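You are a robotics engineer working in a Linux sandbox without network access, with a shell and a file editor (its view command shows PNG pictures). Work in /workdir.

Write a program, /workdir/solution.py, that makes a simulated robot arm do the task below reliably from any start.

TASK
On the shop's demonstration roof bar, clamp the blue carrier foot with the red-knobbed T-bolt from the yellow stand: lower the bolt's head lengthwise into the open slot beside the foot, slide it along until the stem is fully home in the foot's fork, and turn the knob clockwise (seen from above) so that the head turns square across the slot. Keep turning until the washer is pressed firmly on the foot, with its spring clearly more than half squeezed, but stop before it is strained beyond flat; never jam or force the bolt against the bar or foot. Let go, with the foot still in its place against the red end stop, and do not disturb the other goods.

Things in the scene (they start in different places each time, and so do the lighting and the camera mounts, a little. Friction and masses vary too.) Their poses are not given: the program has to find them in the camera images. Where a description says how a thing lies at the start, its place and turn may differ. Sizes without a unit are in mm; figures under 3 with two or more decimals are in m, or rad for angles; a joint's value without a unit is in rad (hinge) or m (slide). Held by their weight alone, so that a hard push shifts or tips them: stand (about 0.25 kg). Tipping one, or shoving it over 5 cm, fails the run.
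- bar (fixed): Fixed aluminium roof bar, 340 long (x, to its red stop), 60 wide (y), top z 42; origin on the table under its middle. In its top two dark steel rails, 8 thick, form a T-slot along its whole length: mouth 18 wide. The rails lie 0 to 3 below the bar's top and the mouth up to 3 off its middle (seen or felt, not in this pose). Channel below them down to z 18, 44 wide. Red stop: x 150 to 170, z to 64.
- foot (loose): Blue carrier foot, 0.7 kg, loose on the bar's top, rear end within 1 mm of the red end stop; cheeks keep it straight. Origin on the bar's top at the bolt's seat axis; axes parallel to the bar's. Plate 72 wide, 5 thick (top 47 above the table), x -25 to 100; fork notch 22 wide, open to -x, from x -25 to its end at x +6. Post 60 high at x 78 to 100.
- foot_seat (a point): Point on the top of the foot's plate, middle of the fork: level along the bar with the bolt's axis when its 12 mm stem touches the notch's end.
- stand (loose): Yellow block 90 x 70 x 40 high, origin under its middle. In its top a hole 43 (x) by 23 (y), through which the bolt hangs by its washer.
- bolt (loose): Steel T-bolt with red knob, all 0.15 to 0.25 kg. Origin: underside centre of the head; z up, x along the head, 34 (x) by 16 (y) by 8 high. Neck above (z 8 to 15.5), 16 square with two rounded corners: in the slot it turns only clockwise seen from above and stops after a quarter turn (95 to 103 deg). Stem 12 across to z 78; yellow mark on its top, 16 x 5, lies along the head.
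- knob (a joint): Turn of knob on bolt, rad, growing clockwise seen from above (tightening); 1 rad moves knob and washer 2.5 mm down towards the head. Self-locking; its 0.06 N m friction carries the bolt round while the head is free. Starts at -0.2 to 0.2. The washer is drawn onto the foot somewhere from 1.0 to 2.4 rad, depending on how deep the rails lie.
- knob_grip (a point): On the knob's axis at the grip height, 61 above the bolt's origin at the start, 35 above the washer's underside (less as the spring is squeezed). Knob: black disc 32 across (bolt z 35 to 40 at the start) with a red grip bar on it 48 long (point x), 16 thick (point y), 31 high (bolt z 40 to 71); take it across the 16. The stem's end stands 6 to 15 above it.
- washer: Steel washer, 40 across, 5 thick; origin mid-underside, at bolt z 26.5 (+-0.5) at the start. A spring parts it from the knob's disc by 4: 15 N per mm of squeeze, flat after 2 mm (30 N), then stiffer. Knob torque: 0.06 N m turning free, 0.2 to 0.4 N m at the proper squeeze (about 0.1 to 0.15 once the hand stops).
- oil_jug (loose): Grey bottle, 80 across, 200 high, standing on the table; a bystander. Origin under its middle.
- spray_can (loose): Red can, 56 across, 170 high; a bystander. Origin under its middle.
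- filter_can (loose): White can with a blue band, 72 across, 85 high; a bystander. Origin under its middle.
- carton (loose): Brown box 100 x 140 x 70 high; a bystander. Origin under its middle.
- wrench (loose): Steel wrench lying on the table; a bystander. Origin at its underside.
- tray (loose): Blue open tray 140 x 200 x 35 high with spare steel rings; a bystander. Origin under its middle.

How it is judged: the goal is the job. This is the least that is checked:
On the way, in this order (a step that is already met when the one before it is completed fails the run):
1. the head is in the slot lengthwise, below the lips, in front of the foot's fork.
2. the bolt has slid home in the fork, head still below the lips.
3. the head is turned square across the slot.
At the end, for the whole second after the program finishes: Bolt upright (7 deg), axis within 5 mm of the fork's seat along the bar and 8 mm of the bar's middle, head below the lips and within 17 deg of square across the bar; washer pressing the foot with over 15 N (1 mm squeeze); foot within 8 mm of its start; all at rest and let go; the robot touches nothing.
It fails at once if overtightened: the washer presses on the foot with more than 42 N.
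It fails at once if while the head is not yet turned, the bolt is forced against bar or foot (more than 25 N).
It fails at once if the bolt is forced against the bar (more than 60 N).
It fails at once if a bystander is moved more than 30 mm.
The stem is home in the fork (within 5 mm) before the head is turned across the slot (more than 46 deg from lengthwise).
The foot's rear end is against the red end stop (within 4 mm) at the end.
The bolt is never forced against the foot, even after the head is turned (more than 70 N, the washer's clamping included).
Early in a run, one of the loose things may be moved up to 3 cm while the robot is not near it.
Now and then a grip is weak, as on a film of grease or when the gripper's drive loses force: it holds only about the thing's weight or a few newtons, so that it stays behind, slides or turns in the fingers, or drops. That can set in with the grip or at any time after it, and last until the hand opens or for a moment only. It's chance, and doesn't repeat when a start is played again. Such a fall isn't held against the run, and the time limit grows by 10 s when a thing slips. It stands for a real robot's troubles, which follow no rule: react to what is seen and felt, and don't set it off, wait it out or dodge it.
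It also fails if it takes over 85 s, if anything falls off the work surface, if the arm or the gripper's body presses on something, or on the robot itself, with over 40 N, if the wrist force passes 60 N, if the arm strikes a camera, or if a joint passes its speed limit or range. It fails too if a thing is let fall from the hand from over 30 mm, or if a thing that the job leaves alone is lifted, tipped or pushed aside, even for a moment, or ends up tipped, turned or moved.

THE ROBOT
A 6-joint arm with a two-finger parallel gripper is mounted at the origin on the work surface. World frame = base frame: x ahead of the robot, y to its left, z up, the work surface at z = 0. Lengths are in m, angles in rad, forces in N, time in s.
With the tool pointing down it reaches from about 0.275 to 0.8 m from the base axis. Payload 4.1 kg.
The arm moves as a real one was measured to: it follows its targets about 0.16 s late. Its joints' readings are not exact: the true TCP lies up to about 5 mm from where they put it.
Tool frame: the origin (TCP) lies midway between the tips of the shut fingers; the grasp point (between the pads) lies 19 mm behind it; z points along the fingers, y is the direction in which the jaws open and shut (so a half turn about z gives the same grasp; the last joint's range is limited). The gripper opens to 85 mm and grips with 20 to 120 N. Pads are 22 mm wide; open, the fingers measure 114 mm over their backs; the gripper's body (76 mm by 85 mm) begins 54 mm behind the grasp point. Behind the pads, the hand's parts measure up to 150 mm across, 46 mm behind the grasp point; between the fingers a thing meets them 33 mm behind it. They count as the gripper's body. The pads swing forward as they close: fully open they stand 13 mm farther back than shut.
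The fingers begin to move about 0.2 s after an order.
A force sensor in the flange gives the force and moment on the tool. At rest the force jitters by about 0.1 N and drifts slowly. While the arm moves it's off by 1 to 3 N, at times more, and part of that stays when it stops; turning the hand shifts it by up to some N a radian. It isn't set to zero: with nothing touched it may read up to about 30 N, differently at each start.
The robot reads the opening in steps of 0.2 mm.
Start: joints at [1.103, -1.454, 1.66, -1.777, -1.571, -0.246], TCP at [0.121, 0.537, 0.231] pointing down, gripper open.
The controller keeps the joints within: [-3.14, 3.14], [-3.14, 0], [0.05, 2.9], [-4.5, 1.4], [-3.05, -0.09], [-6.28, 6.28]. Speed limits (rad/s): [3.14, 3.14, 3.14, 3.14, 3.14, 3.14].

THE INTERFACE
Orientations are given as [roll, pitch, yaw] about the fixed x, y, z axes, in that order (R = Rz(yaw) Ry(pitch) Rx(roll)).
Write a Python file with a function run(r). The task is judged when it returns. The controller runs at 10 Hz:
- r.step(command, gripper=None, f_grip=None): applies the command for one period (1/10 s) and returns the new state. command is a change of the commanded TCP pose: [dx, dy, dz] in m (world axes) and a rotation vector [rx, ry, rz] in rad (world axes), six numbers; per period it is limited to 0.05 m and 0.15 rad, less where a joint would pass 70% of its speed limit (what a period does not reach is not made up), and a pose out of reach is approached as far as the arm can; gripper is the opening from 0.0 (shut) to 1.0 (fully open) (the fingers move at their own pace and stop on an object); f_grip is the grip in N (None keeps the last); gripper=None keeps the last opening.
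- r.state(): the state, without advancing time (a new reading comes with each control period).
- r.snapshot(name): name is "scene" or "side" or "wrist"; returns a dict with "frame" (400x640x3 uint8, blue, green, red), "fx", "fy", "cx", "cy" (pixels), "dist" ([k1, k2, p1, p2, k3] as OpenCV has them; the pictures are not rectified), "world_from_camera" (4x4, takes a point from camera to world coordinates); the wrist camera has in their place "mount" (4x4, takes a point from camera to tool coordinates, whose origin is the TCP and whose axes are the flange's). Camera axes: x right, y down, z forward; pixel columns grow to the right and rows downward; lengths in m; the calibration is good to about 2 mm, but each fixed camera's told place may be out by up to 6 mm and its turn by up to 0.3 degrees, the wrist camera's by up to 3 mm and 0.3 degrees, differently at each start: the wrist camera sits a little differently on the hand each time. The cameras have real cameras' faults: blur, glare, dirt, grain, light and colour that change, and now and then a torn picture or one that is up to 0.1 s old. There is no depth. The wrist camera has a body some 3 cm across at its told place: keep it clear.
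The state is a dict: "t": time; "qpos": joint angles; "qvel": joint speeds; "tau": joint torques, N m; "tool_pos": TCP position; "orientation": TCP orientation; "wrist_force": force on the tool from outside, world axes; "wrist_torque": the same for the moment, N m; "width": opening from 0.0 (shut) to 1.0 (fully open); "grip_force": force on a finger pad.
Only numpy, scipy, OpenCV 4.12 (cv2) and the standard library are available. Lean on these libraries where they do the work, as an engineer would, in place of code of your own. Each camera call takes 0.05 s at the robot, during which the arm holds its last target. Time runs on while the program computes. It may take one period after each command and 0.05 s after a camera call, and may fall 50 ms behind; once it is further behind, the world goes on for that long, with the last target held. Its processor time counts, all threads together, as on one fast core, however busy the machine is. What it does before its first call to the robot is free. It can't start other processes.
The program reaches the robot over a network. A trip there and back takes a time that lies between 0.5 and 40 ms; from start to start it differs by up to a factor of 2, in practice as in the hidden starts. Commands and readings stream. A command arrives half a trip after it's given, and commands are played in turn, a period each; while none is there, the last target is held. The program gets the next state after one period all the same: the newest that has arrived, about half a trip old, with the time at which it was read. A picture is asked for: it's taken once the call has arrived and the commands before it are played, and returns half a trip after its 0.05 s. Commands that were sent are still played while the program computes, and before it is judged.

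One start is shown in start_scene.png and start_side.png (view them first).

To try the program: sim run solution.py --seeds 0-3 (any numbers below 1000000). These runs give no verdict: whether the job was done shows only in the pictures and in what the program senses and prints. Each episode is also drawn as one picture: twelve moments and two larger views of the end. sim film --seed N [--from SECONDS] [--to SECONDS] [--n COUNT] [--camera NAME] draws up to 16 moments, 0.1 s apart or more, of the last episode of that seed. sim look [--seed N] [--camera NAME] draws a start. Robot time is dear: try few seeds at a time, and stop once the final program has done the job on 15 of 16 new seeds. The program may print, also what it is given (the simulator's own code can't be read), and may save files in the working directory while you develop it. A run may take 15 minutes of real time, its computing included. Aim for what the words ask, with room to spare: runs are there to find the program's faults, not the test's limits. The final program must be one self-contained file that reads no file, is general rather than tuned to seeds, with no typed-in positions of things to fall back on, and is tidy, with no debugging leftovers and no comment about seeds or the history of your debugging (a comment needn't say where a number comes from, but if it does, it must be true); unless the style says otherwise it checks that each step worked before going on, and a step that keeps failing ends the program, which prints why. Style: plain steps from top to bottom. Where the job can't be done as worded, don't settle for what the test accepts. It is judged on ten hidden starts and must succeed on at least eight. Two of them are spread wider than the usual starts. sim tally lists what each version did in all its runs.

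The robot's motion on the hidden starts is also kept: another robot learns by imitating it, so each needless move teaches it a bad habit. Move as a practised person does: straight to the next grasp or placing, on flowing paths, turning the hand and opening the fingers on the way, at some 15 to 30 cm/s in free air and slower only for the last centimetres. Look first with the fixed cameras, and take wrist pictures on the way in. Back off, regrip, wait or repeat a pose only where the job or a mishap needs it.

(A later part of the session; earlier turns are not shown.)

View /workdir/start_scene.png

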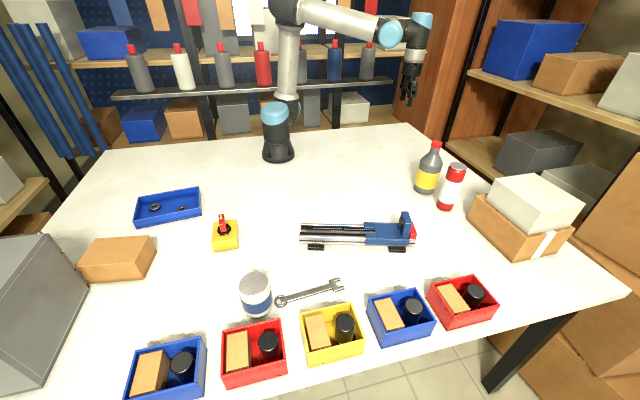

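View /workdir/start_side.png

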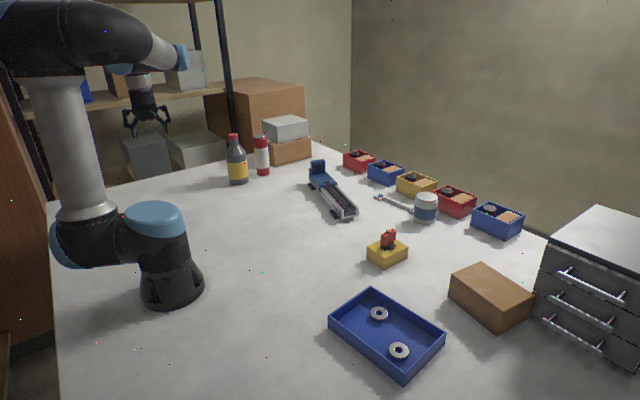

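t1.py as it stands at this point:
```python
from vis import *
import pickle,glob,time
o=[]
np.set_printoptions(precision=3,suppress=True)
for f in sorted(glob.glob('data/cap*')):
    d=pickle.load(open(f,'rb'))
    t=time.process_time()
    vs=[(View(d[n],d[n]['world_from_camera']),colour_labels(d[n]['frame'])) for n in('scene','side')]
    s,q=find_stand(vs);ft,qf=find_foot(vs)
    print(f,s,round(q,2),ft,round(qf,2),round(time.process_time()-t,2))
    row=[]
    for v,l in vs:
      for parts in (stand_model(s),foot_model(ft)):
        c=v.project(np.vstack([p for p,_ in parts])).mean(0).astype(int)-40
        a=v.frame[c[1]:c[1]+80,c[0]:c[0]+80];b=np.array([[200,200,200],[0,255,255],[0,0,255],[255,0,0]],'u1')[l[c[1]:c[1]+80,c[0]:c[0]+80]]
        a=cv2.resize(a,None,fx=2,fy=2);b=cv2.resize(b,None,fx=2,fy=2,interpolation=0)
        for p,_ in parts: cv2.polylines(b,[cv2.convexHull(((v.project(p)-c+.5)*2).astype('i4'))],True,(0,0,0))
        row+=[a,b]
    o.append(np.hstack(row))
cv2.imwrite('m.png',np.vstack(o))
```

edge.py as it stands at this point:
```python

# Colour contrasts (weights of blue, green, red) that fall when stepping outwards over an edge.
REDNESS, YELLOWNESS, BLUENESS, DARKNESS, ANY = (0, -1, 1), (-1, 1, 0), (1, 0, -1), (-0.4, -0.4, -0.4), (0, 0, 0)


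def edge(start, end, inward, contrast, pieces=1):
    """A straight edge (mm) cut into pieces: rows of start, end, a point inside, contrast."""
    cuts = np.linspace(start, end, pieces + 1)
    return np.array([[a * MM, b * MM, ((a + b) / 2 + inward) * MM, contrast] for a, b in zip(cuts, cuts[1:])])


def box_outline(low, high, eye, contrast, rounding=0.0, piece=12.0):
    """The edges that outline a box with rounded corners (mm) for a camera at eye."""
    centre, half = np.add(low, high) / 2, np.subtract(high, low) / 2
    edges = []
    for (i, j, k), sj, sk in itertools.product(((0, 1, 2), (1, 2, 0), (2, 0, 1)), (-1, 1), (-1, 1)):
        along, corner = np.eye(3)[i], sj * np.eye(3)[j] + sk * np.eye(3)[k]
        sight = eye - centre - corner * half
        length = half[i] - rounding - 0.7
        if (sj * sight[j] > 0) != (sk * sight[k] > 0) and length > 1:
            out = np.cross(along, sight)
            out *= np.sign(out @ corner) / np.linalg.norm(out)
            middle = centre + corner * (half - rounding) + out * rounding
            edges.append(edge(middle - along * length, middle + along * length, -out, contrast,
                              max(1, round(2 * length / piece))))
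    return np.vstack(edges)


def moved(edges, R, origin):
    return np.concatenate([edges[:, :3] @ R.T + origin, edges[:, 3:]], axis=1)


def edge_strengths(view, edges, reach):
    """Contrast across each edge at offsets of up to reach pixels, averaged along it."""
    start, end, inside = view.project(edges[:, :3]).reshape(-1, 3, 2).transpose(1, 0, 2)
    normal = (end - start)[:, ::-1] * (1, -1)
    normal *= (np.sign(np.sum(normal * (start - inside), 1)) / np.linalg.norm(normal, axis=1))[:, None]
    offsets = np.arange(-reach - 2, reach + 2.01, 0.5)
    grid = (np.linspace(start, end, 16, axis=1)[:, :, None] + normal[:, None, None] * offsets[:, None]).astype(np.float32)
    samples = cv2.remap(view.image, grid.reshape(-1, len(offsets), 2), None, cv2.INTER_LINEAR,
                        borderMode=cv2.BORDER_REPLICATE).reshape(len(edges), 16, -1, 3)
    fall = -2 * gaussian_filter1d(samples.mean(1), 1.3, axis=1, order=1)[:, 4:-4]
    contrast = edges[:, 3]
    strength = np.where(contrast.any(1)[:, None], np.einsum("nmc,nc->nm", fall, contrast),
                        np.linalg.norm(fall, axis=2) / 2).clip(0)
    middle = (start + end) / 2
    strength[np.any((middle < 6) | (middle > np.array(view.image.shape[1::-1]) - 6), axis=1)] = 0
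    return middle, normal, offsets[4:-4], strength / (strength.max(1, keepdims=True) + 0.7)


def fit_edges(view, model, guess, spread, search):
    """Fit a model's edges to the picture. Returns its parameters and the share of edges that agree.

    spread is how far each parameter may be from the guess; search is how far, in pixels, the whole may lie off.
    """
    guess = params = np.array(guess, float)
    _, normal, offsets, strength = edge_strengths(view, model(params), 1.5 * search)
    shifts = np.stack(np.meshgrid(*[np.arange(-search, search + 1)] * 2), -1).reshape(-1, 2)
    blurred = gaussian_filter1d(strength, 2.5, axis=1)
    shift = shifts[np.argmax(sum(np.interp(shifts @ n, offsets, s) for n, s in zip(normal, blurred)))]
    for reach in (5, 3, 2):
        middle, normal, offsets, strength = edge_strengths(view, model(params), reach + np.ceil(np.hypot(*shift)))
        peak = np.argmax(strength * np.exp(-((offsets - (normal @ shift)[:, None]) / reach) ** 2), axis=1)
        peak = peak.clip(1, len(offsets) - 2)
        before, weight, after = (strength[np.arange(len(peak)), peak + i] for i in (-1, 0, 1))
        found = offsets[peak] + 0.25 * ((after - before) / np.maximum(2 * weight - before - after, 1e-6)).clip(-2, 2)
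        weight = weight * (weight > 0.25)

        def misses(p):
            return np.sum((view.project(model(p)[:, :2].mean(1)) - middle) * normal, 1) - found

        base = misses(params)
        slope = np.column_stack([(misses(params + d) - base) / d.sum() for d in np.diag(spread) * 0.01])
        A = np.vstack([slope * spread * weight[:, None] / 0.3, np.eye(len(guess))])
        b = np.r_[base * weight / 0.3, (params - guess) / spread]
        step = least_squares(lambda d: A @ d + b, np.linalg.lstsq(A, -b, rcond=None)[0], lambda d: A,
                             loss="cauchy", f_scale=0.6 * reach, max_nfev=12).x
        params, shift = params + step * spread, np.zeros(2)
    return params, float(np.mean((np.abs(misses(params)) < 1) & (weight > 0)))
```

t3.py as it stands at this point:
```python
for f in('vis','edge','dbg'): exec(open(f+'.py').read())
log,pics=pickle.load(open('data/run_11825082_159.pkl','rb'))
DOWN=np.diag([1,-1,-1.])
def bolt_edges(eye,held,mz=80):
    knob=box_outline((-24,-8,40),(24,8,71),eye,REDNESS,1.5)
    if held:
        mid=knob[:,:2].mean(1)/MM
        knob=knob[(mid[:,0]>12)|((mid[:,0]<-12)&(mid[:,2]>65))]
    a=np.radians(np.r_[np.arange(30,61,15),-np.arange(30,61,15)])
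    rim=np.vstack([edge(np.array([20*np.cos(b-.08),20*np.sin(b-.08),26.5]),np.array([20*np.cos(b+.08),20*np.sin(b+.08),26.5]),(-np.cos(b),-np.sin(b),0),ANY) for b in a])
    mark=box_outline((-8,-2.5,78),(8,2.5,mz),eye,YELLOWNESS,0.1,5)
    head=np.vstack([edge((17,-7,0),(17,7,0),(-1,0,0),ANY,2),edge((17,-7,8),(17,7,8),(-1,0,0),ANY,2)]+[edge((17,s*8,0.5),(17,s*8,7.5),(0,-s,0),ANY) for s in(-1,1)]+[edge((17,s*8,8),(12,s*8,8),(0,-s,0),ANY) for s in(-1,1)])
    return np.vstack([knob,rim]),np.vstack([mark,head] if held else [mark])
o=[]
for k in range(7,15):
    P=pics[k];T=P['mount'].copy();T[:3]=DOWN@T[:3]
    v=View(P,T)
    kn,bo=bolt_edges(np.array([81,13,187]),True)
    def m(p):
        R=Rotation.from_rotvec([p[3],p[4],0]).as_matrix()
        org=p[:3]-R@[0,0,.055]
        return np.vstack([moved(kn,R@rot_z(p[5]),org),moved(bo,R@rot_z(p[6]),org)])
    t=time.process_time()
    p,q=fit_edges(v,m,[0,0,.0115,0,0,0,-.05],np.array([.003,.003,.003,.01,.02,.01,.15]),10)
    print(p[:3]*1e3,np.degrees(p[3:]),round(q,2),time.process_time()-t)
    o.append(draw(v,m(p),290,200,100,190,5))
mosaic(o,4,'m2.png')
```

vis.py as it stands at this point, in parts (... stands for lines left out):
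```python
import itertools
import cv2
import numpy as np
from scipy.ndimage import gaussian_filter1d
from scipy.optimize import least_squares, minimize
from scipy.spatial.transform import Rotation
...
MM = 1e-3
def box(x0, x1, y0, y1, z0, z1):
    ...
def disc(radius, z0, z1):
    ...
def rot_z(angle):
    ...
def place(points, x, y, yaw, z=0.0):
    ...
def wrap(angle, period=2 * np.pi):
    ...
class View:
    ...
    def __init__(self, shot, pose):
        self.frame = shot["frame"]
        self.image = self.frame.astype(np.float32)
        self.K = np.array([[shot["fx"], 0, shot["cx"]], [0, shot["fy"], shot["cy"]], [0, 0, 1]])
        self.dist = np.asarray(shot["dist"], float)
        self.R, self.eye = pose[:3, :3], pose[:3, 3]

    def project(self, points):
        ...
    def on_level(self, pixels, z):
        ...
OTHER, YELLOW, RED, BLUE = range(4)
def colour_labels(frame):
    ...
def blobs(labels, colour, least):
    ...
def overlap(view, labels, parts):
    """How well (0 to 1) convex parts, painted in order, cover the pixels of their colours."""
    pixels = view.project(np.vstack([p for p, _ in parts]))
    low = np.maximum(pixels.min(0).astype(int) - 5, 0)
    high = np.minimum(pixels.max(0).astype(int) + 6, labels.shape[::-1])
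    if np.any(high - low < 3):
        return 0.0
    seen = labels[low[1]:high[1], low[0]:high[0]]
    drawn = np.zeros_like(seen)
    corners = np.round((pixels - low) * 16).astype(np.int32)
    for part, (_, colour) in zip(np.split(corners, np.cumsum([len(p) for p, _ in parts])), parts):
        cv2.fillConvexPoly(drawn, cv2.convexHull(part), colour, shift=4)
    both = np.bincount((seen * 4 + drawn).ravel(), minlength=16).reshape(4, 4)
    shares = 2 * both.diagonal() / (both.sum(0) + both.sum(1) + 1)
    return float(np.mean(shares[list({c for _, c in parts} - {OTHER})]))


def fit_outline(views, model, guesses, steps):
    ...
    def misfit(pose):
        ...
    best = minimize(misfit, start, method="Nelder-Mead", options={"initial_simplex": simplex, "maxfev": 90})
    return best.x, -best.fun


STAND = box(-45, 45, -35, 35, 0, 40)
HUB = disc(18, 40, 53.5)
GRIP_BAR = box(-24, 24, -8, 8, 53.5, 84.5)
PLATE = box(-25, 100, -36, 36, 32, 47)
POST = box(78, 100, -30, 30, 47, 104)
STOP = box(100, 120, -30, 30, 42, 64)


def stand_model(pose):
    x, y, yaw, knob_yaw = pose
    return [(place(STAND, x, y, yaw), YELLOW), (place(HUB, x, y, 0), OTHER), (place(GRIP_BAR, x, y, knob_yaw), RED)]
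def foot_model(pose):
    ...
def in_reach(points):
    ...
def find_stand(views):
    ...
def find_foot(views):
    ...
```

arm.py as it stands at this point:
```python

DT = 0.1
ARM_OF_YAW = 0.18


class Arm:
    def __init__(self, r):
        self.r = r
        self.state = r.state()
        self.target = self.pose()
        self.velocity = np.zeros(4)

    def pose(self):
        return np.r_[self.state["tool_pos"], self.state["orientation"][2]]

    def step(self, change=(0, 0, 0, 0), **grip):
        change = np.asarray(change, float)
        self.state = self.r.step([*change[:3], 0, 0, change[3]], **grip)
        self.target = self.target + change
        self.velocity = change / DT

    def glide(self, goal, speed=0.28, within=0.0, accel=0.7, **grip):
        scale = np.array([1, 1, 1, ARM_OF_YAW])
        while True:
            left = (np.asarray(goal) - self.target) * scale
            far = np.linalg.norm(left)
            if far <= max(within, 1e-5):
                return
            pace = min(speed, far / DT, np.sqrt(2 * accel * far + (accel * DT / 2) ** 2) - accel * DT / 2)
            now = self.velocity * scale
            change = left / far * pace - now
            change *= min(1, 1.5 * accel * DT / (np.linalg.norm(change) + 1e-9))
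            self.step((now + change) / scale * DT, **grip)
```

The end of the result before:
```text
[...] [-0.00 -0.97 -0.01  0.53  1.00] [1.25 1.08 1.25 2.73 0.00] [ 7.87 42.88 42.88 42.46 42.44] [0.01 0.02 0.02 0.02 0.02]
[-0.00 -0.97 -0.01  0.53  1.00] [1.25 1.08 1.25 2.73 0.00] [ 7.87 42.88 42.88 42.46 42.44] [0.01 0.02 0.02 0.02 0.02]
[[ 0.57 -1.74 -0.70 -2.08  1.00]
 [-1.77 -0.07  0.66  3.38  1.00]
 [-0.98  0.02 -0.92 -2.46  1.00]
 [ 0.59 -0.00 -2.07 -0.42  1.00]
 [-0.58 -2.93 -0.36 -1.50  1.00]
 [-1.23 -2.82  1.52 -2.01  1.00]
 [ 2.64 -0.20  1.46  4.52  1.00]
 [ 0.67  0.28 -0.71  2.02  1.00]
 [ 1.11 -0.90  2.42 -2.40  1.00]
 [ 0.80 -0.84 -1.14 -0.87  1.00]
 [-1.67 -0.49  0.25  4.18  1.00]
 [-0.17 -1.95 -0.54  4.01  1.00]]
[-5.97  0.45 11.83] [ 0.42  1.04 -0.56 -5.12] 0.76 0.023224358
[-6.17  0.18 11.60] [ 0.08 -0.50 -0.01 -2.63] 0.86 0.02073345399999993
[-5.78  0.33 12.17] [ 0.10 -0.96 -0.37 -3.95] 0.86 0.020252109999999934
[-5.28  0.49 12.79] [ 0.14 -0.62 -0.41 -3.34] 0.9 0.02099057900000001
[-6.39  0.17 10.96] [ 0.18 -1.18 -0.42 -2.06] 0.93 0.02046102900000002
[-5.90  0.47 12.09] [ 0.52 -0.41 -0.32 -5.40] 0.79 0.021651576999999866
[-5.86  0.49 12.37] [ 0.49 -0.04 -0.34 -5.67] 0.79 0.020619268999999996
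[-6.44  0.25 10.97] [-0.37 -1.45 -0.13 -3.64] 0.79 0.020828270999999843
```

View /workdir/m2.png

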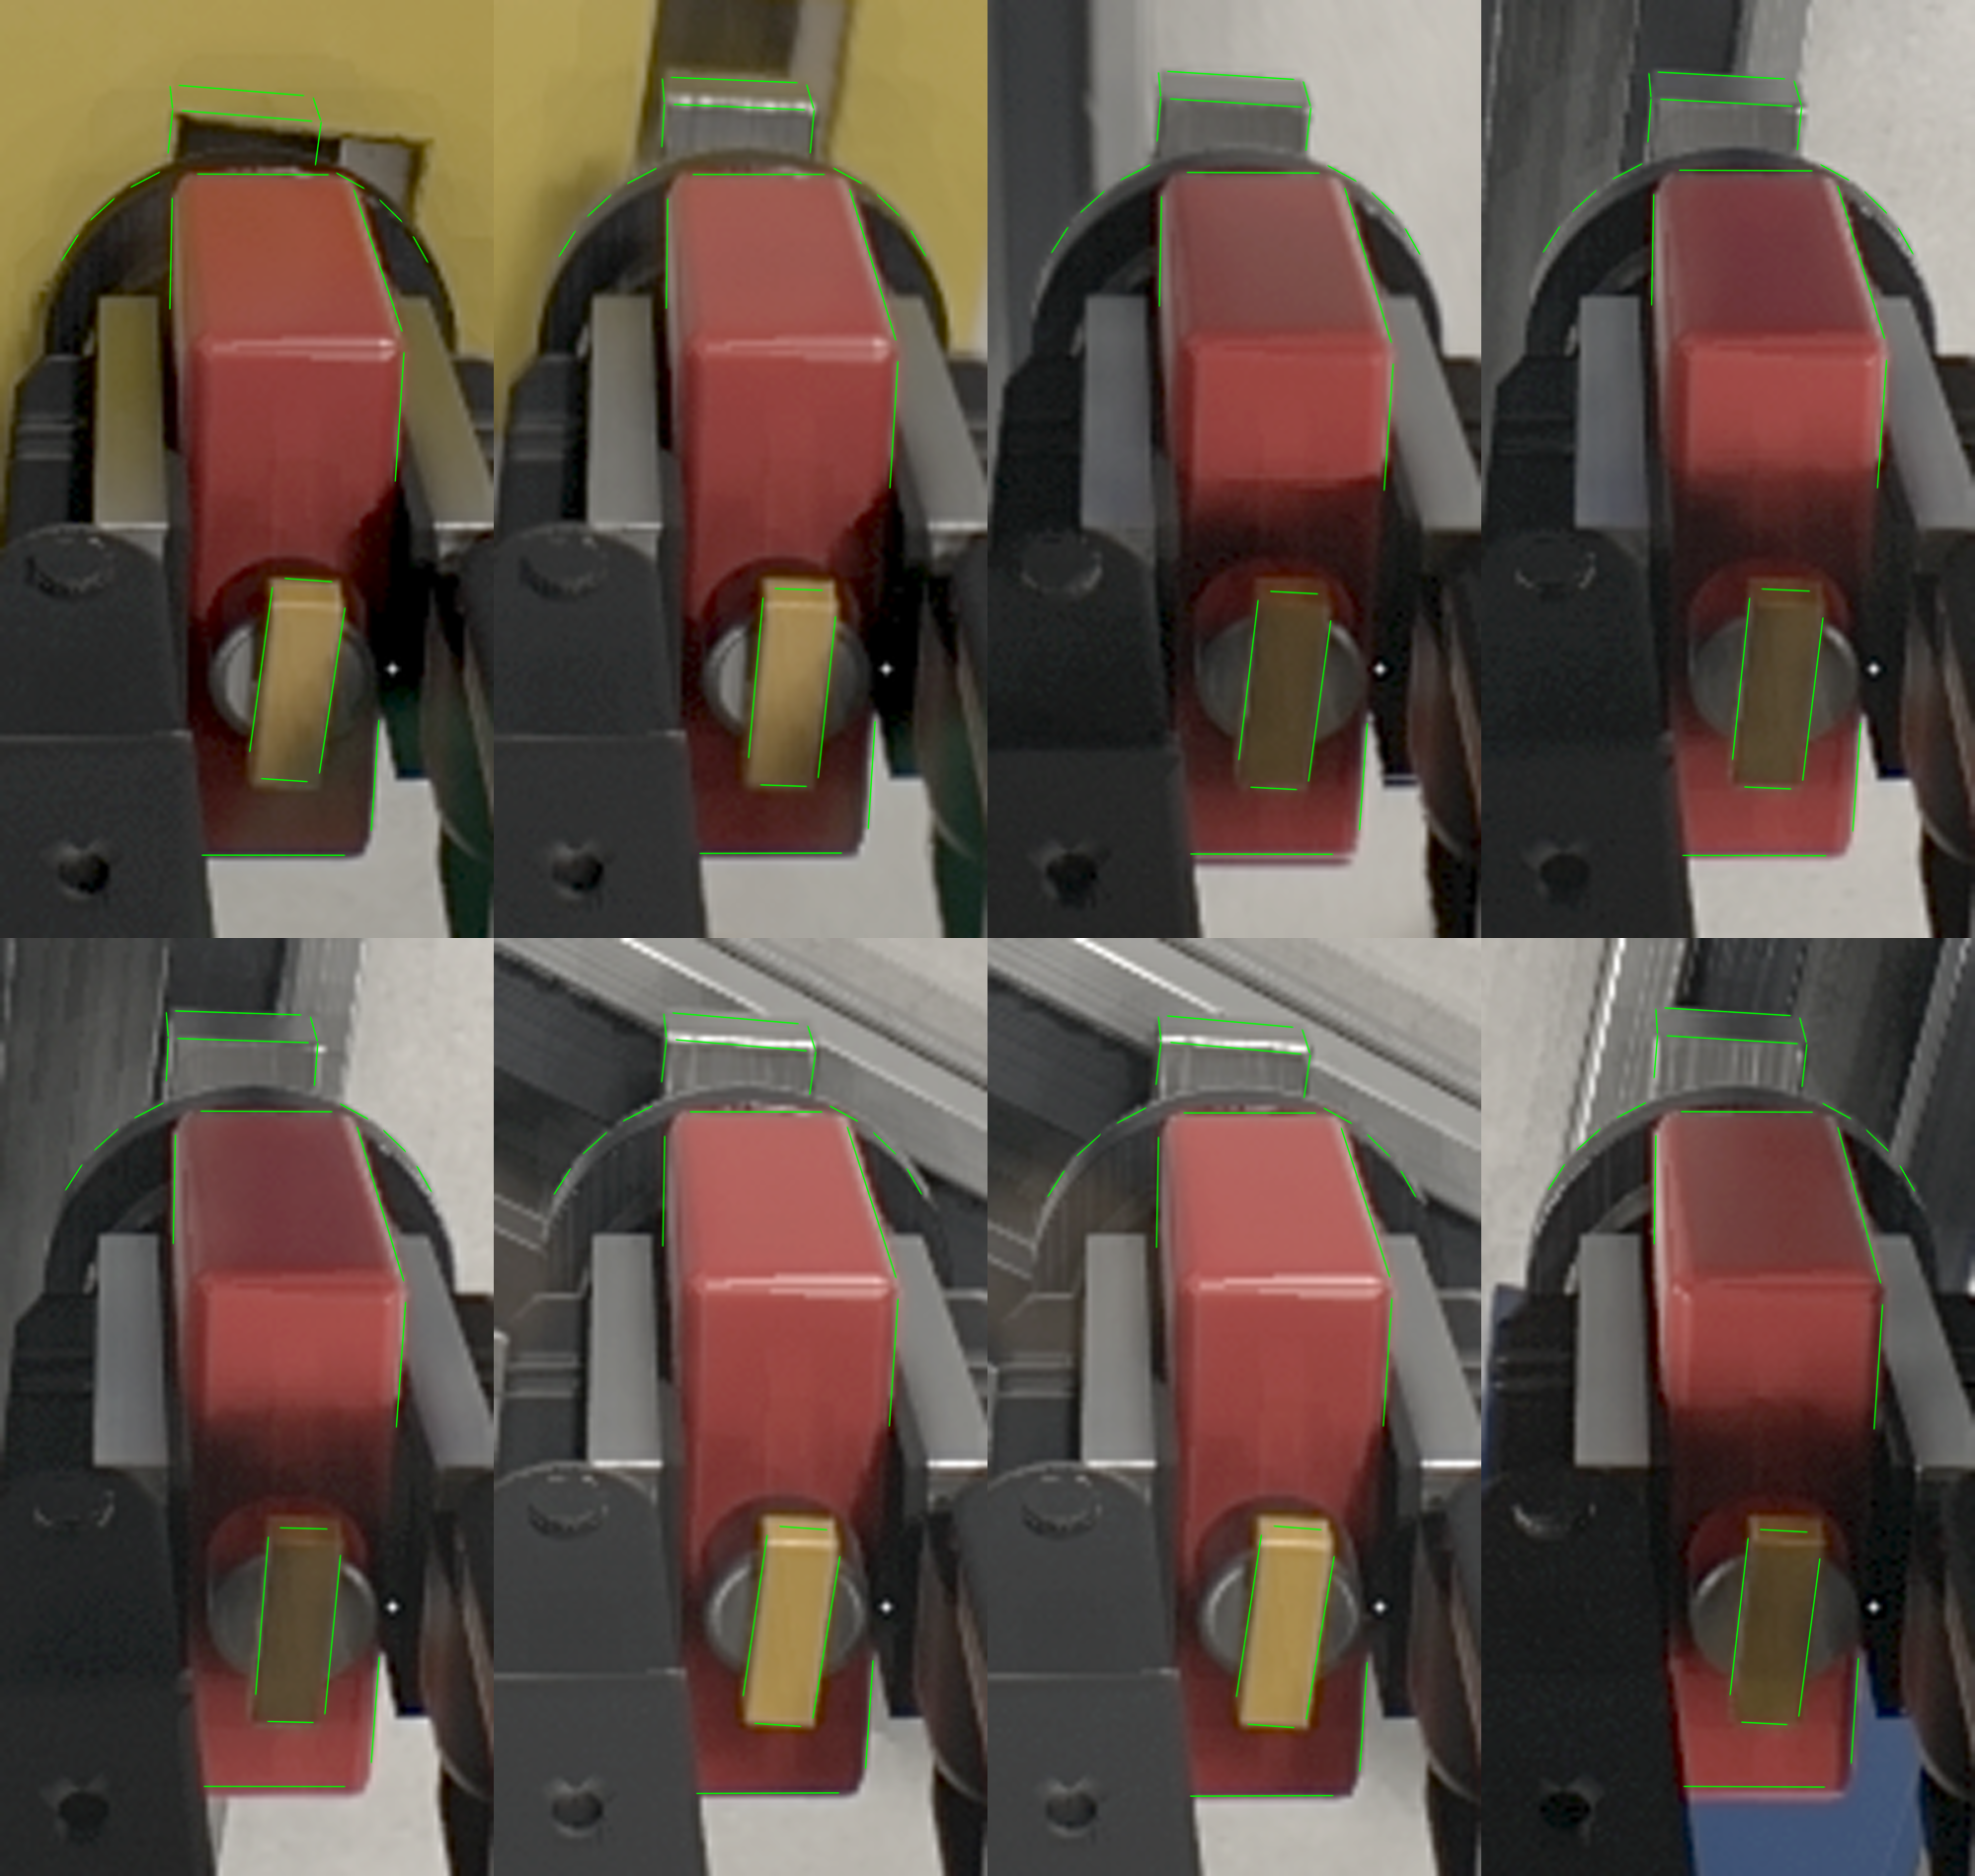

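```bash
cd /workdir; python3 - <<'E'
s=open('edge.py').read()
s=s.replace("def edge_strengths(view, edges, reach):","def edge_strengths(view, edges, reach, by_colour=True):")
s=s.replace('''    strength = np.where(contrast.any(1)[:, None], np.einsum("nmc,nc->nm", fall, contrast),
                        np.linalg.norm(fall, axis=2) / 2).clip(0)
''','''    strength = np.where(by_colour & contrast.any(1)[:, None], np.einsum("nmc,nc->nm", fall, contrast),
                        np.abs(fall @ LUMA)).clip(0)
''')
s=s.replace("+ 0.7)","+ 1.5)")
s=s.replace("for reach in (5, 3, 2):","for reach in (5, 3, 2, 1.5):").replace("reach + np.ceil(np.hypot(*shift)))","reach + np.ceil(np.hypot(*shift)), reach > 2)")
s=s.replace("\n\ndef edge(","LUMA = (0.114, 0.587, 0.299)\n\n\ndef edge(",1)
open('edge.py','w').write(s)
E
sed -i 's/\.003,\.01,\.02,\.01,/.003,.004,.01,.01,/; s/mz=80/mz=80.5/' t3.py; python3 t3.py
```

View /workdir/m2.png

```text
[-4.90  0.50 13.26] [-0.14  0.86 -0.34 -4.02] 0.79 0.028284248999999928
[-5.43  0.39 12.50] [-0.07  0.30 -0.50 -3.78] 0.83 0.02650330199999984
[-5.04  0.57 12.76] [ 0.04 -0.31 -0.67 -4.27] 0.97 0.026206077000000105
[-4.86  0.57 12.67] [ 0.05  0.16 -0.53 -3.40] 0.86 0.02605732000000005
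[-6.64  0.04 10.27] [ 0.15 -1.14 -0.57 -1.33] 0.9 0.02530350700000006
[-5.23  0.51 12.51] [ 0.21  0.36 -0.58 -4.59] 0.79 0.027010780000000123
[-5.27  0.51 12.64] [ 0.40  0.52 -0.61 -5.54] 0.83 0.02720788499999993
[-4.90  0.55 12.49] [-0.08 -0.19 -0.59 -4.02] 0.83 0.027339439999999993
```

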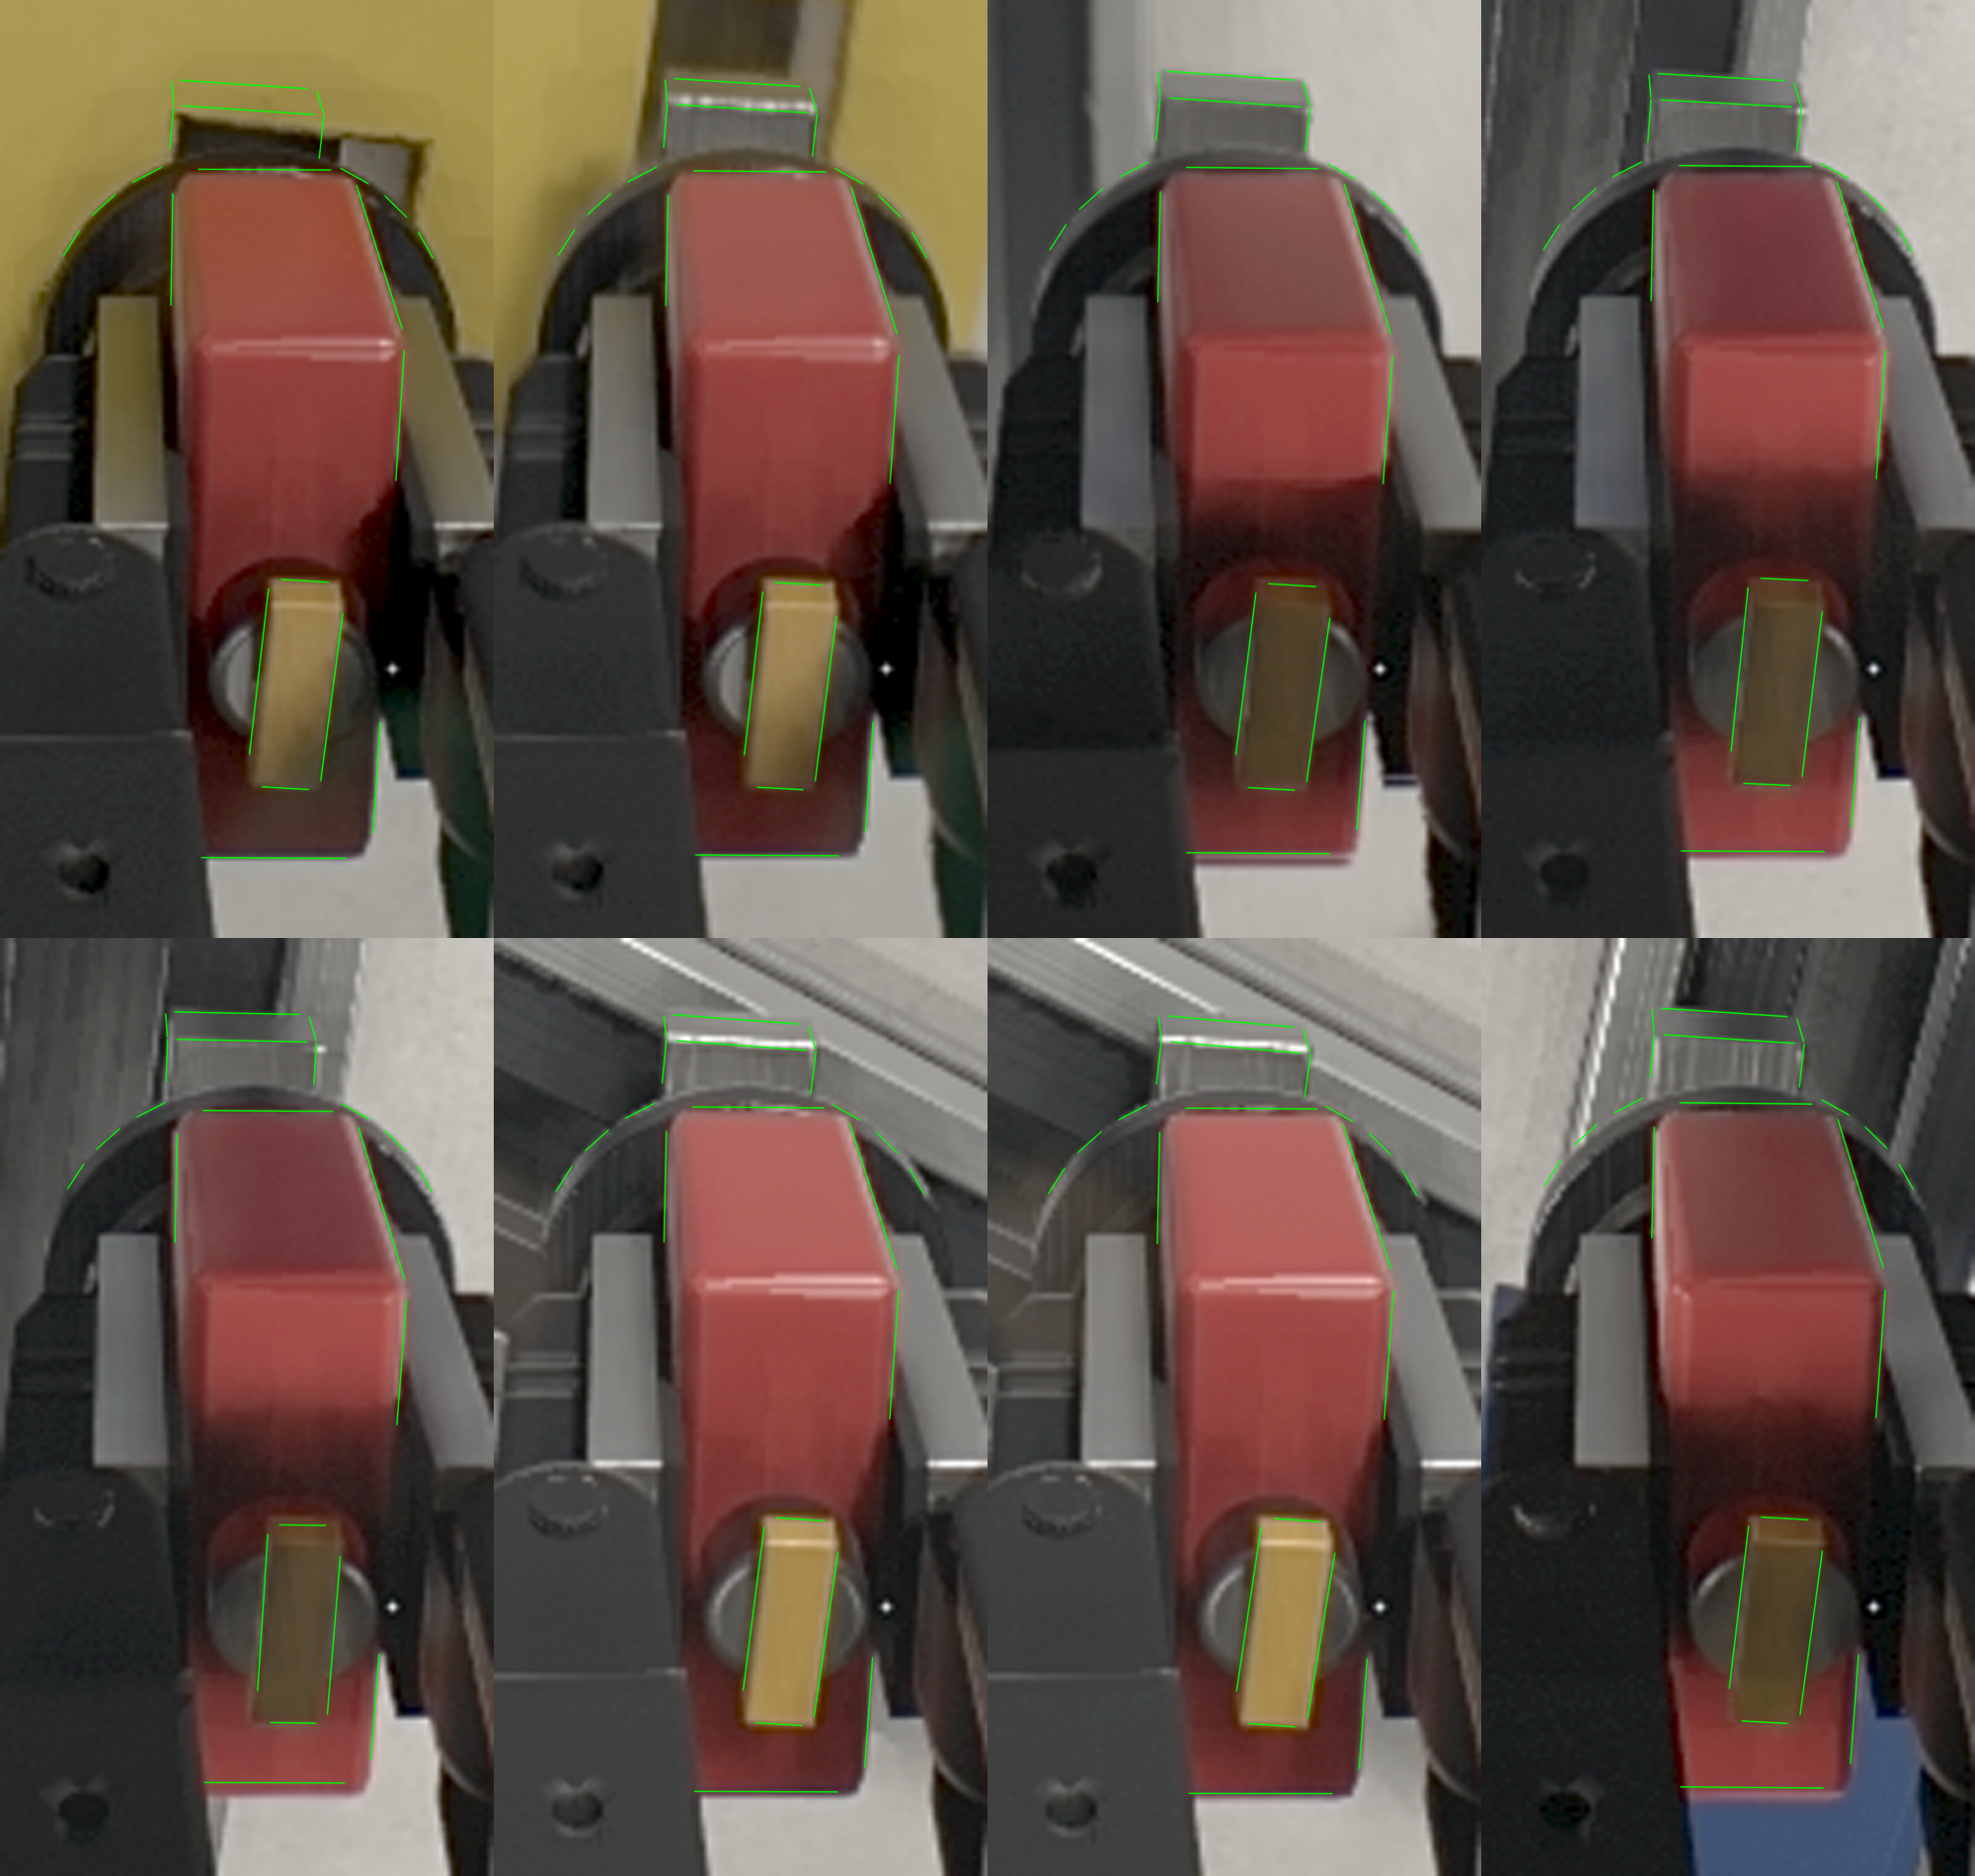

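```bash
cd /workdir; python3 - <<'E'
s=open('vis.py').read()
s=s.replace('''        self.image = self.frame.astype(np.float32)
''','''        self.images = [self.frame.astype(np.float32)]
''')
s=s.replace("PLATE = box(-25, 100, -36, 36, 32, 47)","PLATE = box(-25, 100, -36, 36, 35, 47)").replace("POST = box(78, 100, -30, 30, 47, 104)","POST = box(78, 100, -24, 24, 47, 102)")
open('vis.py','w').write(s)
s=open('edge.py').read()
a=s.index("    samples = cv2.remap");b=s.index("    middle = (start + end) / 2")
s=s[:a]+'''    contrast, strength = edges[:, 3], 0
    for image in view.images:
        samples = cv2.remap(image, grid.reshape(-1, len(offsets), 2), None, cv2.INTER_LINEAR,
                            borderMode=cv2.BORDER_REPLICATE).reshape(len(edges), 16, -1, 3)
        fall = -2 * gaussian_filter1d(samples.mean(1), 1.3, axis=1, order=1)[:, 4:-4]
        strength += np.where(by_colour & contrast.any(1)[:, None], np.einsum("nmc,nc->nm", fall, contrast),
                             np.abs(fall @ LUMA)).clip(0) / len(view.images)
'''+s[b:].replace("view.image.shape","view.frame.shape")
open('edge.py','w').write(s)
E
cat > models.py <<'E'

TOOL_DOWN = np.diag([1.0, -1.0, -1.0, 1.0])
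PAD_EDGES = np.vstack([e for s in (-1, 1) for e in (
    edge((7.9, s * 44, -13), (7.9, s * 48.5, -13), (-1, 0, 0), DARKNESS, 2),
    edge((6, s * 42.9, -13), (-7, s * 42.9, -13), (0, s, 0), DARKNESS, 2),
    edge((-11, s * 42.45, -19), (-11, s * 42.45, -39), (0, s, 0), DARKNESS, 2))])
RIM_EDGES = np.vstack([moved(edge((20, -1.8, 26.5), (20, 1.8, 26.5), (-1, 0, 0), ANY), rot_z(np.radians(a)), 0)
                       for a in (-60, -45, -30, 30, 45, 60)])
HEAD_EDGES = np.vstack([edge((17, -7, z), (17, 7, z), (-1, 0, 0), ANY, 2) for z in (0, 8)]
                       + [edge((17, s * 8, 0.5), (17, s * 8, 7.5), (0, -s, 0), ANY) for s in (-1, 1)]
                       + [edge((17, s * 8, 8), (13, s * 8, 8), (0, -s, 0), ANY) for s in (-1, 1)])
FORK_EDGES = np.vstack([edge((6, -9, 47), (6, 9, 47), (1, 0, 0), BLUENESS, 2)] + [e for s in (-1, 1) for e in (
    edge((-25, s * 13, 47), (-25, s * 34, 47), (1, 0, 0), BLUENESS, 2),
    edge((-23, s * 36, 47), (22, s * 36, 47), (0, -s, 0), BLUENESS, 4))])


def matrix(R, origin):
    return np.block([[R, np.reshape(origin, (3, 1))], [0, 0, 0, 1]])


def true_mount(shot):
    """The wrist camera's mount, corrected by where it sees the open fingers, and whether it saw them well."""
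    params, agree = fit_edges(View(shot, shot["mount"]), lambda p: moved(PAD_EDGES, rot_z(p[3]), p[:3]),
                              np.zeros(4), np.array([0.003, 0.003, 0.003, 0.005]), 14)
    return np.linalg.inv(matrix(rot_z(params[3]), params[:3])) @ shot["mount"], agree


def knob_outline(eye):
    return box_outline((-24, -8, 40), (24, 8, 71), eye / MM, REDNESS, 1.5)


def mark_outline(eye):
    return box_outline((-8, -2.5, 78), (8, 2.5, 80.5), eye / MM, YELLOWNESS, 0.1, 5)


def fit_bolt_in_stand(view, guess):
    """Bolt x, y, z, knob yaw, head yaw, stand x, y, yaw."""
    x, y, stand_yaw, knob_yaw = guess
    eye = view.eye - (x, y, 0.0135)
    knob, mark = knob_outline(eye @ rot_z(knob_yaw)), mark_outline(eye @ rot_z(stand_yaw))
    stand = box_outline((-45, -35, -13.5), (45, 35, 26.5), eye @ rot_z(stand_yaw) / MM, YELLOWNESS, 1.0, 25)

    def model(p):
        return np.vstack([moved(np.vstack([knob, RIM_EDGES]), rot_z(p[3]), p[:3]), moved(mark, rot_z(p[4]), p[:3]),
                          moved(stand, rot_z(p[7]), p[:3] + (p[5], p[6], 0))])
    return fit_edges(view, model, (x, y, 0.0135, knob_yaw, stand_yaw, 0, 0, stand_yaw),
                     np.array([0.01, 0.01, 0.01, 0.15, 0.15, 0.001, 0.001, 0.15]), 10) + (model,)


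def fit_bolt_in_hand(view, guess):
    """Bolt x, y, z, roll, pitch, knob yaw, head yaw in the hand's upright frame."""
    eye = view.eye - guess[:3]
    knob = knob_outline(eye)
    x, _, z = knob[:, :2].mean(1).T / MM
    on_knob = np.vstack([knob[(x > 12) | ((x < -12) & (z > 65))], RIM_EDGES])
    on_stem = np.vstack([mark_outline(eye @ rot_z(guess[6])), HEAD_EDGES])

    def model(p):
        tilt = Rotation.from_rotvec((p[3], p[4], 0)).as_matrix()
        return np.vstack([moved(on_knob, tilt @ rot_z(p[5]), p[:3]), moved(on_stem, tilt @ rot_z(p[6]), p[:3])])
    return fit_edges(view, model, guess, np.array([0.004, 0.002, 0.004, 0.004, 0.01, 0.01, 0.1]), 10) + (model,)


def fit_fork(view, guess, search):
    """Foot x, y, yaw and the error in its height."""
    def model(p):
        return moved(FORK_EDGES, rot_z(p[2]), (p[0], p[1], p[3]))
    return fit_edges(view, model, (*guess[:3], 0), np.array([0.02, 0.02, 0.15, 0.008]), search) + (model,)
E
cat > main1.py <<'E'
def run(r):
    a=Arm(r)
    mount,q=true_mount(r.snapshot('wrist'));print('mount',q)
    vs=[]
    for n in('scene','side'):
        s=r.snapshot(n); vs.append((View(s,s['world_from_camera']),colour_labels(s['frame'])))
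    s,q=find_stand(vs);f,qf=find_foot(vs)
    print(s,q,f,qf)
    def look():
        shot=r.snapshot('wrist');st=r.state()
        return View(shot,matrix(Rotation.from_euler('xyz',st['orientation']).as_matrix(),st['tool_pos'])@mount)
    yaw=f[2]+wrap(s[3]-f[2],np.pi); s[2]=yaw+wrap(s[2]-yaw,np.pi); s[3]=yaw
    a.glide([s[0],s[1],0.24,yaw],within=0.13)
    a.glide([s[0],s[1],0.16,yaw],within=0.04)
    v=look();lab=colour_labels(v.frame)
    spots=v.on_level(blobs(lab,RED,150),0.075)
    s,q=fit_outline([(v,lab)],stand_model,[(p[0],p[1],s[2],s[3]) for p in spots],(0.004,0.004,0.15,0.15));print('A',s,q)
    a.glide([s[0],s[1],0.15,s[3]],within=0.015,speed=0.2)
    a.glide([s[0],s[1],0.059,s[3]],within=0.04,speed=0.15)
    v=look();lab=colour_labels(v.frame)
    spots=v.on_level(blobs(lab,RED,150),0.075)
    s,q=fit_outline([(v,lab)],stand_model,[(p[0],p[1],s[2],s[3]) for p in spots],(0.004,0.004,0.1,0.1));print('B',s,q)
    b,q,_=fit_bolt_in_stand(v,s);print('B',b,q)
    a.glide([b[0],b[1],0.059,b[3]],speed=0.12,gripper=0.5,f_grip=60)
    for i in range(12):
        a.step(gripper=0)
        if a.state['grip_force']>30:break
    zg=a.pose()[2]-0.0135
    v=look()
    a.glide(a.target+[0,0,0.1,0],within=0.05)
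    shots=[r.snapshot('wrist')]
    p=place(np.array([-0.065,0,0]),*f)
    hy=a.target[3]+wrap(f[2]-a.target[3])
    goal=np.array([p[0],p[1],zg+0.1,hy]);far=np.linalg.norm((goal-a.target)[:2])
    for k in (0.8,0.6,0.4):
        a.glide(goal,within=0.04+k*(far-0.04));shots.append(r.snapshot('wrist'))
    v=View(shots[0],TOOL_DOWN@mount);v.images=[x['frame'].astype('f4') for x in shots]
    h,q,_=fit_bolt_in_hand(v,np.array([0,0,-zg,0,0,0,b[4]-b[3]]));print('hand',h,q,zg)
    def hand(f,x,y,z):
        yaw=hy+wrap(f[2]-h[6]-hy)
        p=place(np.array([x,y,0]),*f[:3])-rot_z(yaw)@h[:3]
        return np.array([p[0],p[1],z+zg,yaw])
    a.glide(hand(f,-0.065,0,0.09),within=0.02)
    for z,sp in((0.075,0.1),(0.06,0.06),(0.05,0.04)):
        v=look();lab=colour_labels(v.frame)
        if z==0.075:
            f,q=fit_outline([(v,lab)],lambda p:[(place(PLATE,*p),BLUE),(place(POST,*p),BLUE)],[f],(0.008,0.008,0.08));print('C',f,q)
        f,q,_=fit_fork(v,f,12);print('fork',f,q)
        a.glide(hand(f,-0.065,0,z),speed=sp)
        a.step();a.step()
    look()
E
cat vis.py edge.py models.py arm.py main1.py rec.py | sed 's/^ARM_OF_YAW = 0.18/ARM_OF_YAW = 0.2/' > dev.py; python3 - <<'E'
import re
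s=open('/workdir/vis.py').read()
s=s.replace('''    return float(np.mean(shares[list({c for _, c in parts} - {OTHER})]))''','''    colours = list({c for _, c in parts} - {OTHER})
    return float(np.average(shares[colours], weights=np.sqrt(both.sum(0)[colours]) + 1e-6))''')
open('/workdir/vis.py','w').write(s)
E
python3 t1.py;  cat vis.py edge.py models.py arm.py main1.py rec.py | sed 's/^ARM_OF_YAW = 0.18/ARM_OF_YAW = 0.2/' > dev.py; sim run dev.py --seeds 3-7
```

```text
data/cap_11574489.pkl [ 0.49  -0.157  0.272  0.385] 0.85 [0.591 0.257 1.635] 0.74 0.22
data/cap_11579364.pkl [ 0.476 -0.128  0.145  0.172] 0.85 [0.682 0.063 1.383] 0.72 0.25
data/cap_11631999.pkl [ 0.521 -0.253  2.587  2.932] 0.88 [0.596 0.072 1.261] 0.82 0.23
data/cap_11648624.pkl [ 0.574 -0.288  0.401  0.34 ] 0.8 [ 0.327 -0.562  1.237] 0.56 0.26
data/cap_11659933.pkl [ 0.625 -0.221  2.483  2.985] 0.86 [0.607 0.177 4.174] 0.61 0.24
data/cap_11663568.pkl [ 0.598 -0.258  0.242  0.383] 0.86 [0.649 0.156 1.403] 0.8 0.27
data/cap_11695315.pkl [ 0.579 -0.16   0.771  0.715] 0.87 [0.682 0.075 1.688] 0.76 0.24
data/cap_11707454.pkl [ 0.524 -0.25   0.228  0.168] 0.87 [0.563 0.259 1.55 ] 0.85 0.24
data/cap_11793034.pkl [ 0.553 -0.158  2.922  2.94 ] 0.83 [0.636 0.15  1.354] 0.69 0.26
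data/cap_11817320.pkl [ 0.544 -0.263  0.061  0.056] 0.86 [0.485 0.167 1.483] 0.76 0.23
data/cap_11825082.pkl [ 0.609 -0.198  0.523  0.633] 0.84 [0.543 0.159 1.403] 0.83 0.24
data/cap_11965065.pkl [ 0.54  -0.143 -0.117  0.143] 0.84 [0.587 0.188 1.977] 0.74 0.25
seed 3: stopped at 9.73 s: the program stopped with an error, or used up its computing time (9.73 s, 0.2 s of it while the program computed)
  peaks (forces smoothed over 0.04 s; joint_speed as a share of its limit): {'wrist_N': 3.02, 'joint_speed': 0.25}
  printed:
    Traceback (most recent call last):
      File "/workdir/dev.py", line 391, in run
        nm='data/run_%d_%d.pkl'%(int(abs(R.pics[0]['world_from_camera'][0,3])*1e7),len(R.log))
                                         ~~~~~~~~~^^^^^^^^^^^^^^^^^^^^^
    KeyError: 'world_from_camera'
    mount 1.0
    [ 0.54441529 -0.26250848  0.00506015  0.0427412 ] 0.8520224060022181 [0.49116778 0.16858806 1.54694708] 0.7629552551034251
    A [ 0.54619222 -0.27110068 -0.0632292  -0.09968438] 0.8812029695801035
    B [ 0.54364717 -0.26329412 -0.03701776 -0.06594615] 0.9196598434773062
    B [ 5.41686780e-01 -2.62945475e-01  8.50793116e-03 -8.63103147e-02
     -4.33155457e-02  6.18789589e-04 -1.53446140e-04 -3.85158724e-02] 0.9523809523809523
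    hand [-9.45224287e-04  3.12478593e-05 -4.44542056e-02  3.45891976e-03
      6.31126018e-04 -5.43973459e-04  2.96181942e-02] 0.9310344827586207 0.04557901311158298
    C [0.4806186  0.18107938 1.54388139] 0.9199816681943173
    fork [0.4801929  0.18104075 1.54650703 0.00189666] 1.0
    fork [0.4861717  0.17312365 1.4950913  0.0019611 ] 1.0
    fork [0.48635806 0.17271448 1.49094806 0.00241015] 1.0
seed 4: stopped at 9.12 s: the program stopped with an error, or used up its computing time (9.12 s, 0.29 s of it while the program computed)
  peaks (forces smoothed over 0.04 s; joint_speed as a share of its limit): {'wrist_N': 3.06, 'joint_speed': 0.43}
  printed:
    Traceback (most recent call last):
      File "/workdir/dev.py", line 391, in run
        nm='data/run_%d_%d.pkl'%(int(abs(R.pics[0]['world_from_camera'][0,3])*1e7),len(R.log))
                                         ~~~~~~~~~^^^^^^^^^^^^^^^^^^^^^
    KeyError: 'world_from_camera'
    mount 1.0
    [ 0.55286595 -0.15816647  2.9149504   2.9300655 ] 0.8468149606140496 [0.63806361 0.14859119 1.38511361] 0.6921911406927829
    A [ 0.5658688  -0.16382753  2.91847368  2.80061369] 0.8680007536853499
    B [ 0.56044655 -0.15729502  2.89367337  2.81709541] 0.8535275730893519
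    B [ 5.62701701e-01 -1.56972240e-01  6.61404176e-03  2.81575217e+00
      2.88313987e+00 -9.97914428e-04 -2.71939824e-04  2.87359936e+00] 0.7857142857142857
    hand [ 0.00027789 -0.00036184 -0.04446936 -0.00021373  0.00950858  0.01570101
      0.09693692] 0.896551724137931 0.04558126547483127
    C [0.64549422 0.15626037 1.27697948] 0.9294384526604847
    fork [ 0.64624674  0.15654503  1.27810442 -0.00148889] 1.0
    fork [0.64030711 0.15274555 1.31816606 0.00388813] 1.0
    fork [0.63996524 0.15225731 1.32204066 0.00338827] 1.0
seed 5: stopped at 8.70 s: the program stopped with an error, or used up its computing time (8.7 s, 0.27 s of it while the program computed)
  peaks (forces smoothed over 0.04 s; joint_speed as a share of its limit): {'wrist_N': 3.22, 'joint_speed': 0.23}
  printed:
    Traceback (most recent call last):
      File "/workdir/dev.py", line 391, in run
        nm='data/run_%d_%d.pkl'%(int(abs(R.pics[0]['world_from_camera'][0,3])*1e7),len(R.log))
                                         ~~~~~~~~~^^^^^^^^^^^^^^^^^^^^^
    KeyError: 'world_from_camera'
    mount 1.0
    [ 0.57729354 -0.1624195   0.80439807  0.70962461] 0.8699516523665282 [0.68451351 0.07168883 1.69147455] 0.7633599190052369
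    A [ 0.5863724  -0.16723919  0.79716504  0.87098144] 0.7899689809624961
    B [ 0.58324833 -0.15715216  0.83215149  0.83386497] 0.835023634750319
    B [ 5.81494339e-01 -1.59609605e-01  8.67983110e-03  8.35385420e-01
      8.61019161e-01  5.43948796e-04  3.07909398e-04  8.25683902e-01] 0.9285714285714286
    hand [-0.00052264 -0.00013054 -0.04493121  0.00052419 -0.0181893  -0.00620431
      0.02354075] 0.9310344827586207 0.045562719568842114
    C [0.68805939 0.08233504 1.73045297] 0.9129987014731563
    fork [ 6.89124019e-01  8.28302767e-02  1.72171624e+00 -1.16872952e-03] 1.0
    fork [0.6870177  0.07599792 1.69012867 0.00344752] 1.0
    fork [0.6868143  0.07561318 1.69044864 0.00367221] 1.0
seed 6: stopped at 9.86 s: the program stopped with an error, or used up its computing time (9.86 s, 0.22 s of it while the program computed)
  peaks (forces smoothed over 0.04 s; joint_speed as a share of its limit): {'wrist_N': 3.44, 'joint_speed': 0.27}
  printed:
    Traceback (most recent call last):
      File "/workdir/dev.py", line 391, in run
        nm='data/run_%d_%d.pkl'%(int(abs(R.pics[0]['world_from_camera'][0,3])*1e7),len(R.log))
                                         ~~~~~~~~~^^^^^^^^^^^^^^^^^^^^^
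    KeyError: 'world_from_camera'
    mount 1.0
    [ 0.57356008 -0.28774097  0.41532205  0.38692608] 0.8097392200734022 [ 0.32551394 -0.56073602  0.97390746] 0.560293303269124
    A [ 0.57904175 -0.29611204  0.39665634  0.26775792] 0.8942127160985928
    B [ 0.57546742 -0.28659763  0.38890681  0.2677704 ] 0.9090594920116766
    B [ 0.57280281 -0.28725617  0.0088722   0.24659195  0.39797353 -0.00087576
     -0.00079891  0.40013436] 0.9285714285714286
    hand [-0.00112426 -0.00014406 -0.04433584 -0.00036431  0.0028183  -0.00152708
      0.13875987] 0.9310344827586207 0.04556899899610022
    C [ 0.32359672 -0.54787322  0.82772872] 0.8537904394012554
    fork [ 0.32464819 -0.54534406  0.84290568  0.00785718] 0.7142857142857143
    fork [ 0.32533516 -0.54182356  0.82677537 -0.00128799] 0.8571428571428571
    fork [ 0.32575489 -0.54079501  0.77938236 -0.00172597] 0.5714285714285714
seed 7: stopped at 9.13 s: the program stopped with an error, or used up its computing time (9.13 s, 0.19 s of it while the program computed)
  peaks (forces smoothed over 0.04 s; joint_speed as a share of its limit): {'wrist_N': 3.95, 'joint_speed': 0.25}
  printed:
    Traceback (most recent call last):
      File "/workdir/dev.py", line 391, in run
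        nm='data/run_%d_%d.pkl'%(int(abs(R.pics[0]['world_from_camera'][0,3])*1e7),len(R.log))
                                         ~~~~~~~~~^^^^^^^^^^^^^^^^^^^^^
    KeyError: 'world_from_camera'
    mount 1.0
    [ 0.489116   -0.15687572  0.3460181   0.392997  ] 0.8513617454097772 [0.585356   0.25574703 1.57782222] 0.7505908369310861
    A [ 0.49993203 -0.16646179  0.30061133  0.52052305] 0.8571434886621399
    B [ 0.49679954 -0.15844832  0.3375546   0.47650498] 0.9129525344528303
    B [ 4.94981083e-01 -1.59737110e-01  6.67120759e-03  4.67190134e-01
      3.49490529e-01 -2.85637468e-05 -2.63473593e-04  3.31931715e-01] 0.9761904761904762
    hand [-6.35473581e-04 -3.25491991e-05 -4.58991156e-02  2.13402074e-03
      2.80333044e-03 -2.44520540e-04 -1.14683886e-01] 0.7241379310344828 0.04559201148038676
    C [0.57205758 0.27090569 1.55823741] 0.8993199365955923
    fork [0.57171133 0.26911207 1.45747239 0.00247542] 0.9285714285714286
    fork [0.57355854 0.26100858 1.40451752 0.00358298] 1.0
    fork [0.57372243 0.2605576  1.40466871 0.00347647] 1.0
seed 3 drawn, picture: /workdir/pics/film_18_3.png
seed 4 drawn, picture: /workdir/pics/film_18_4.png
seed 5 drawn, picture: /workdir/pics/film_18_5.png
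seed 6 drawn, picture: /workdir/pics/film_18_6.png
seed 7 drawn, picture: /workdir/pics/film_18_7.png
5 run
```

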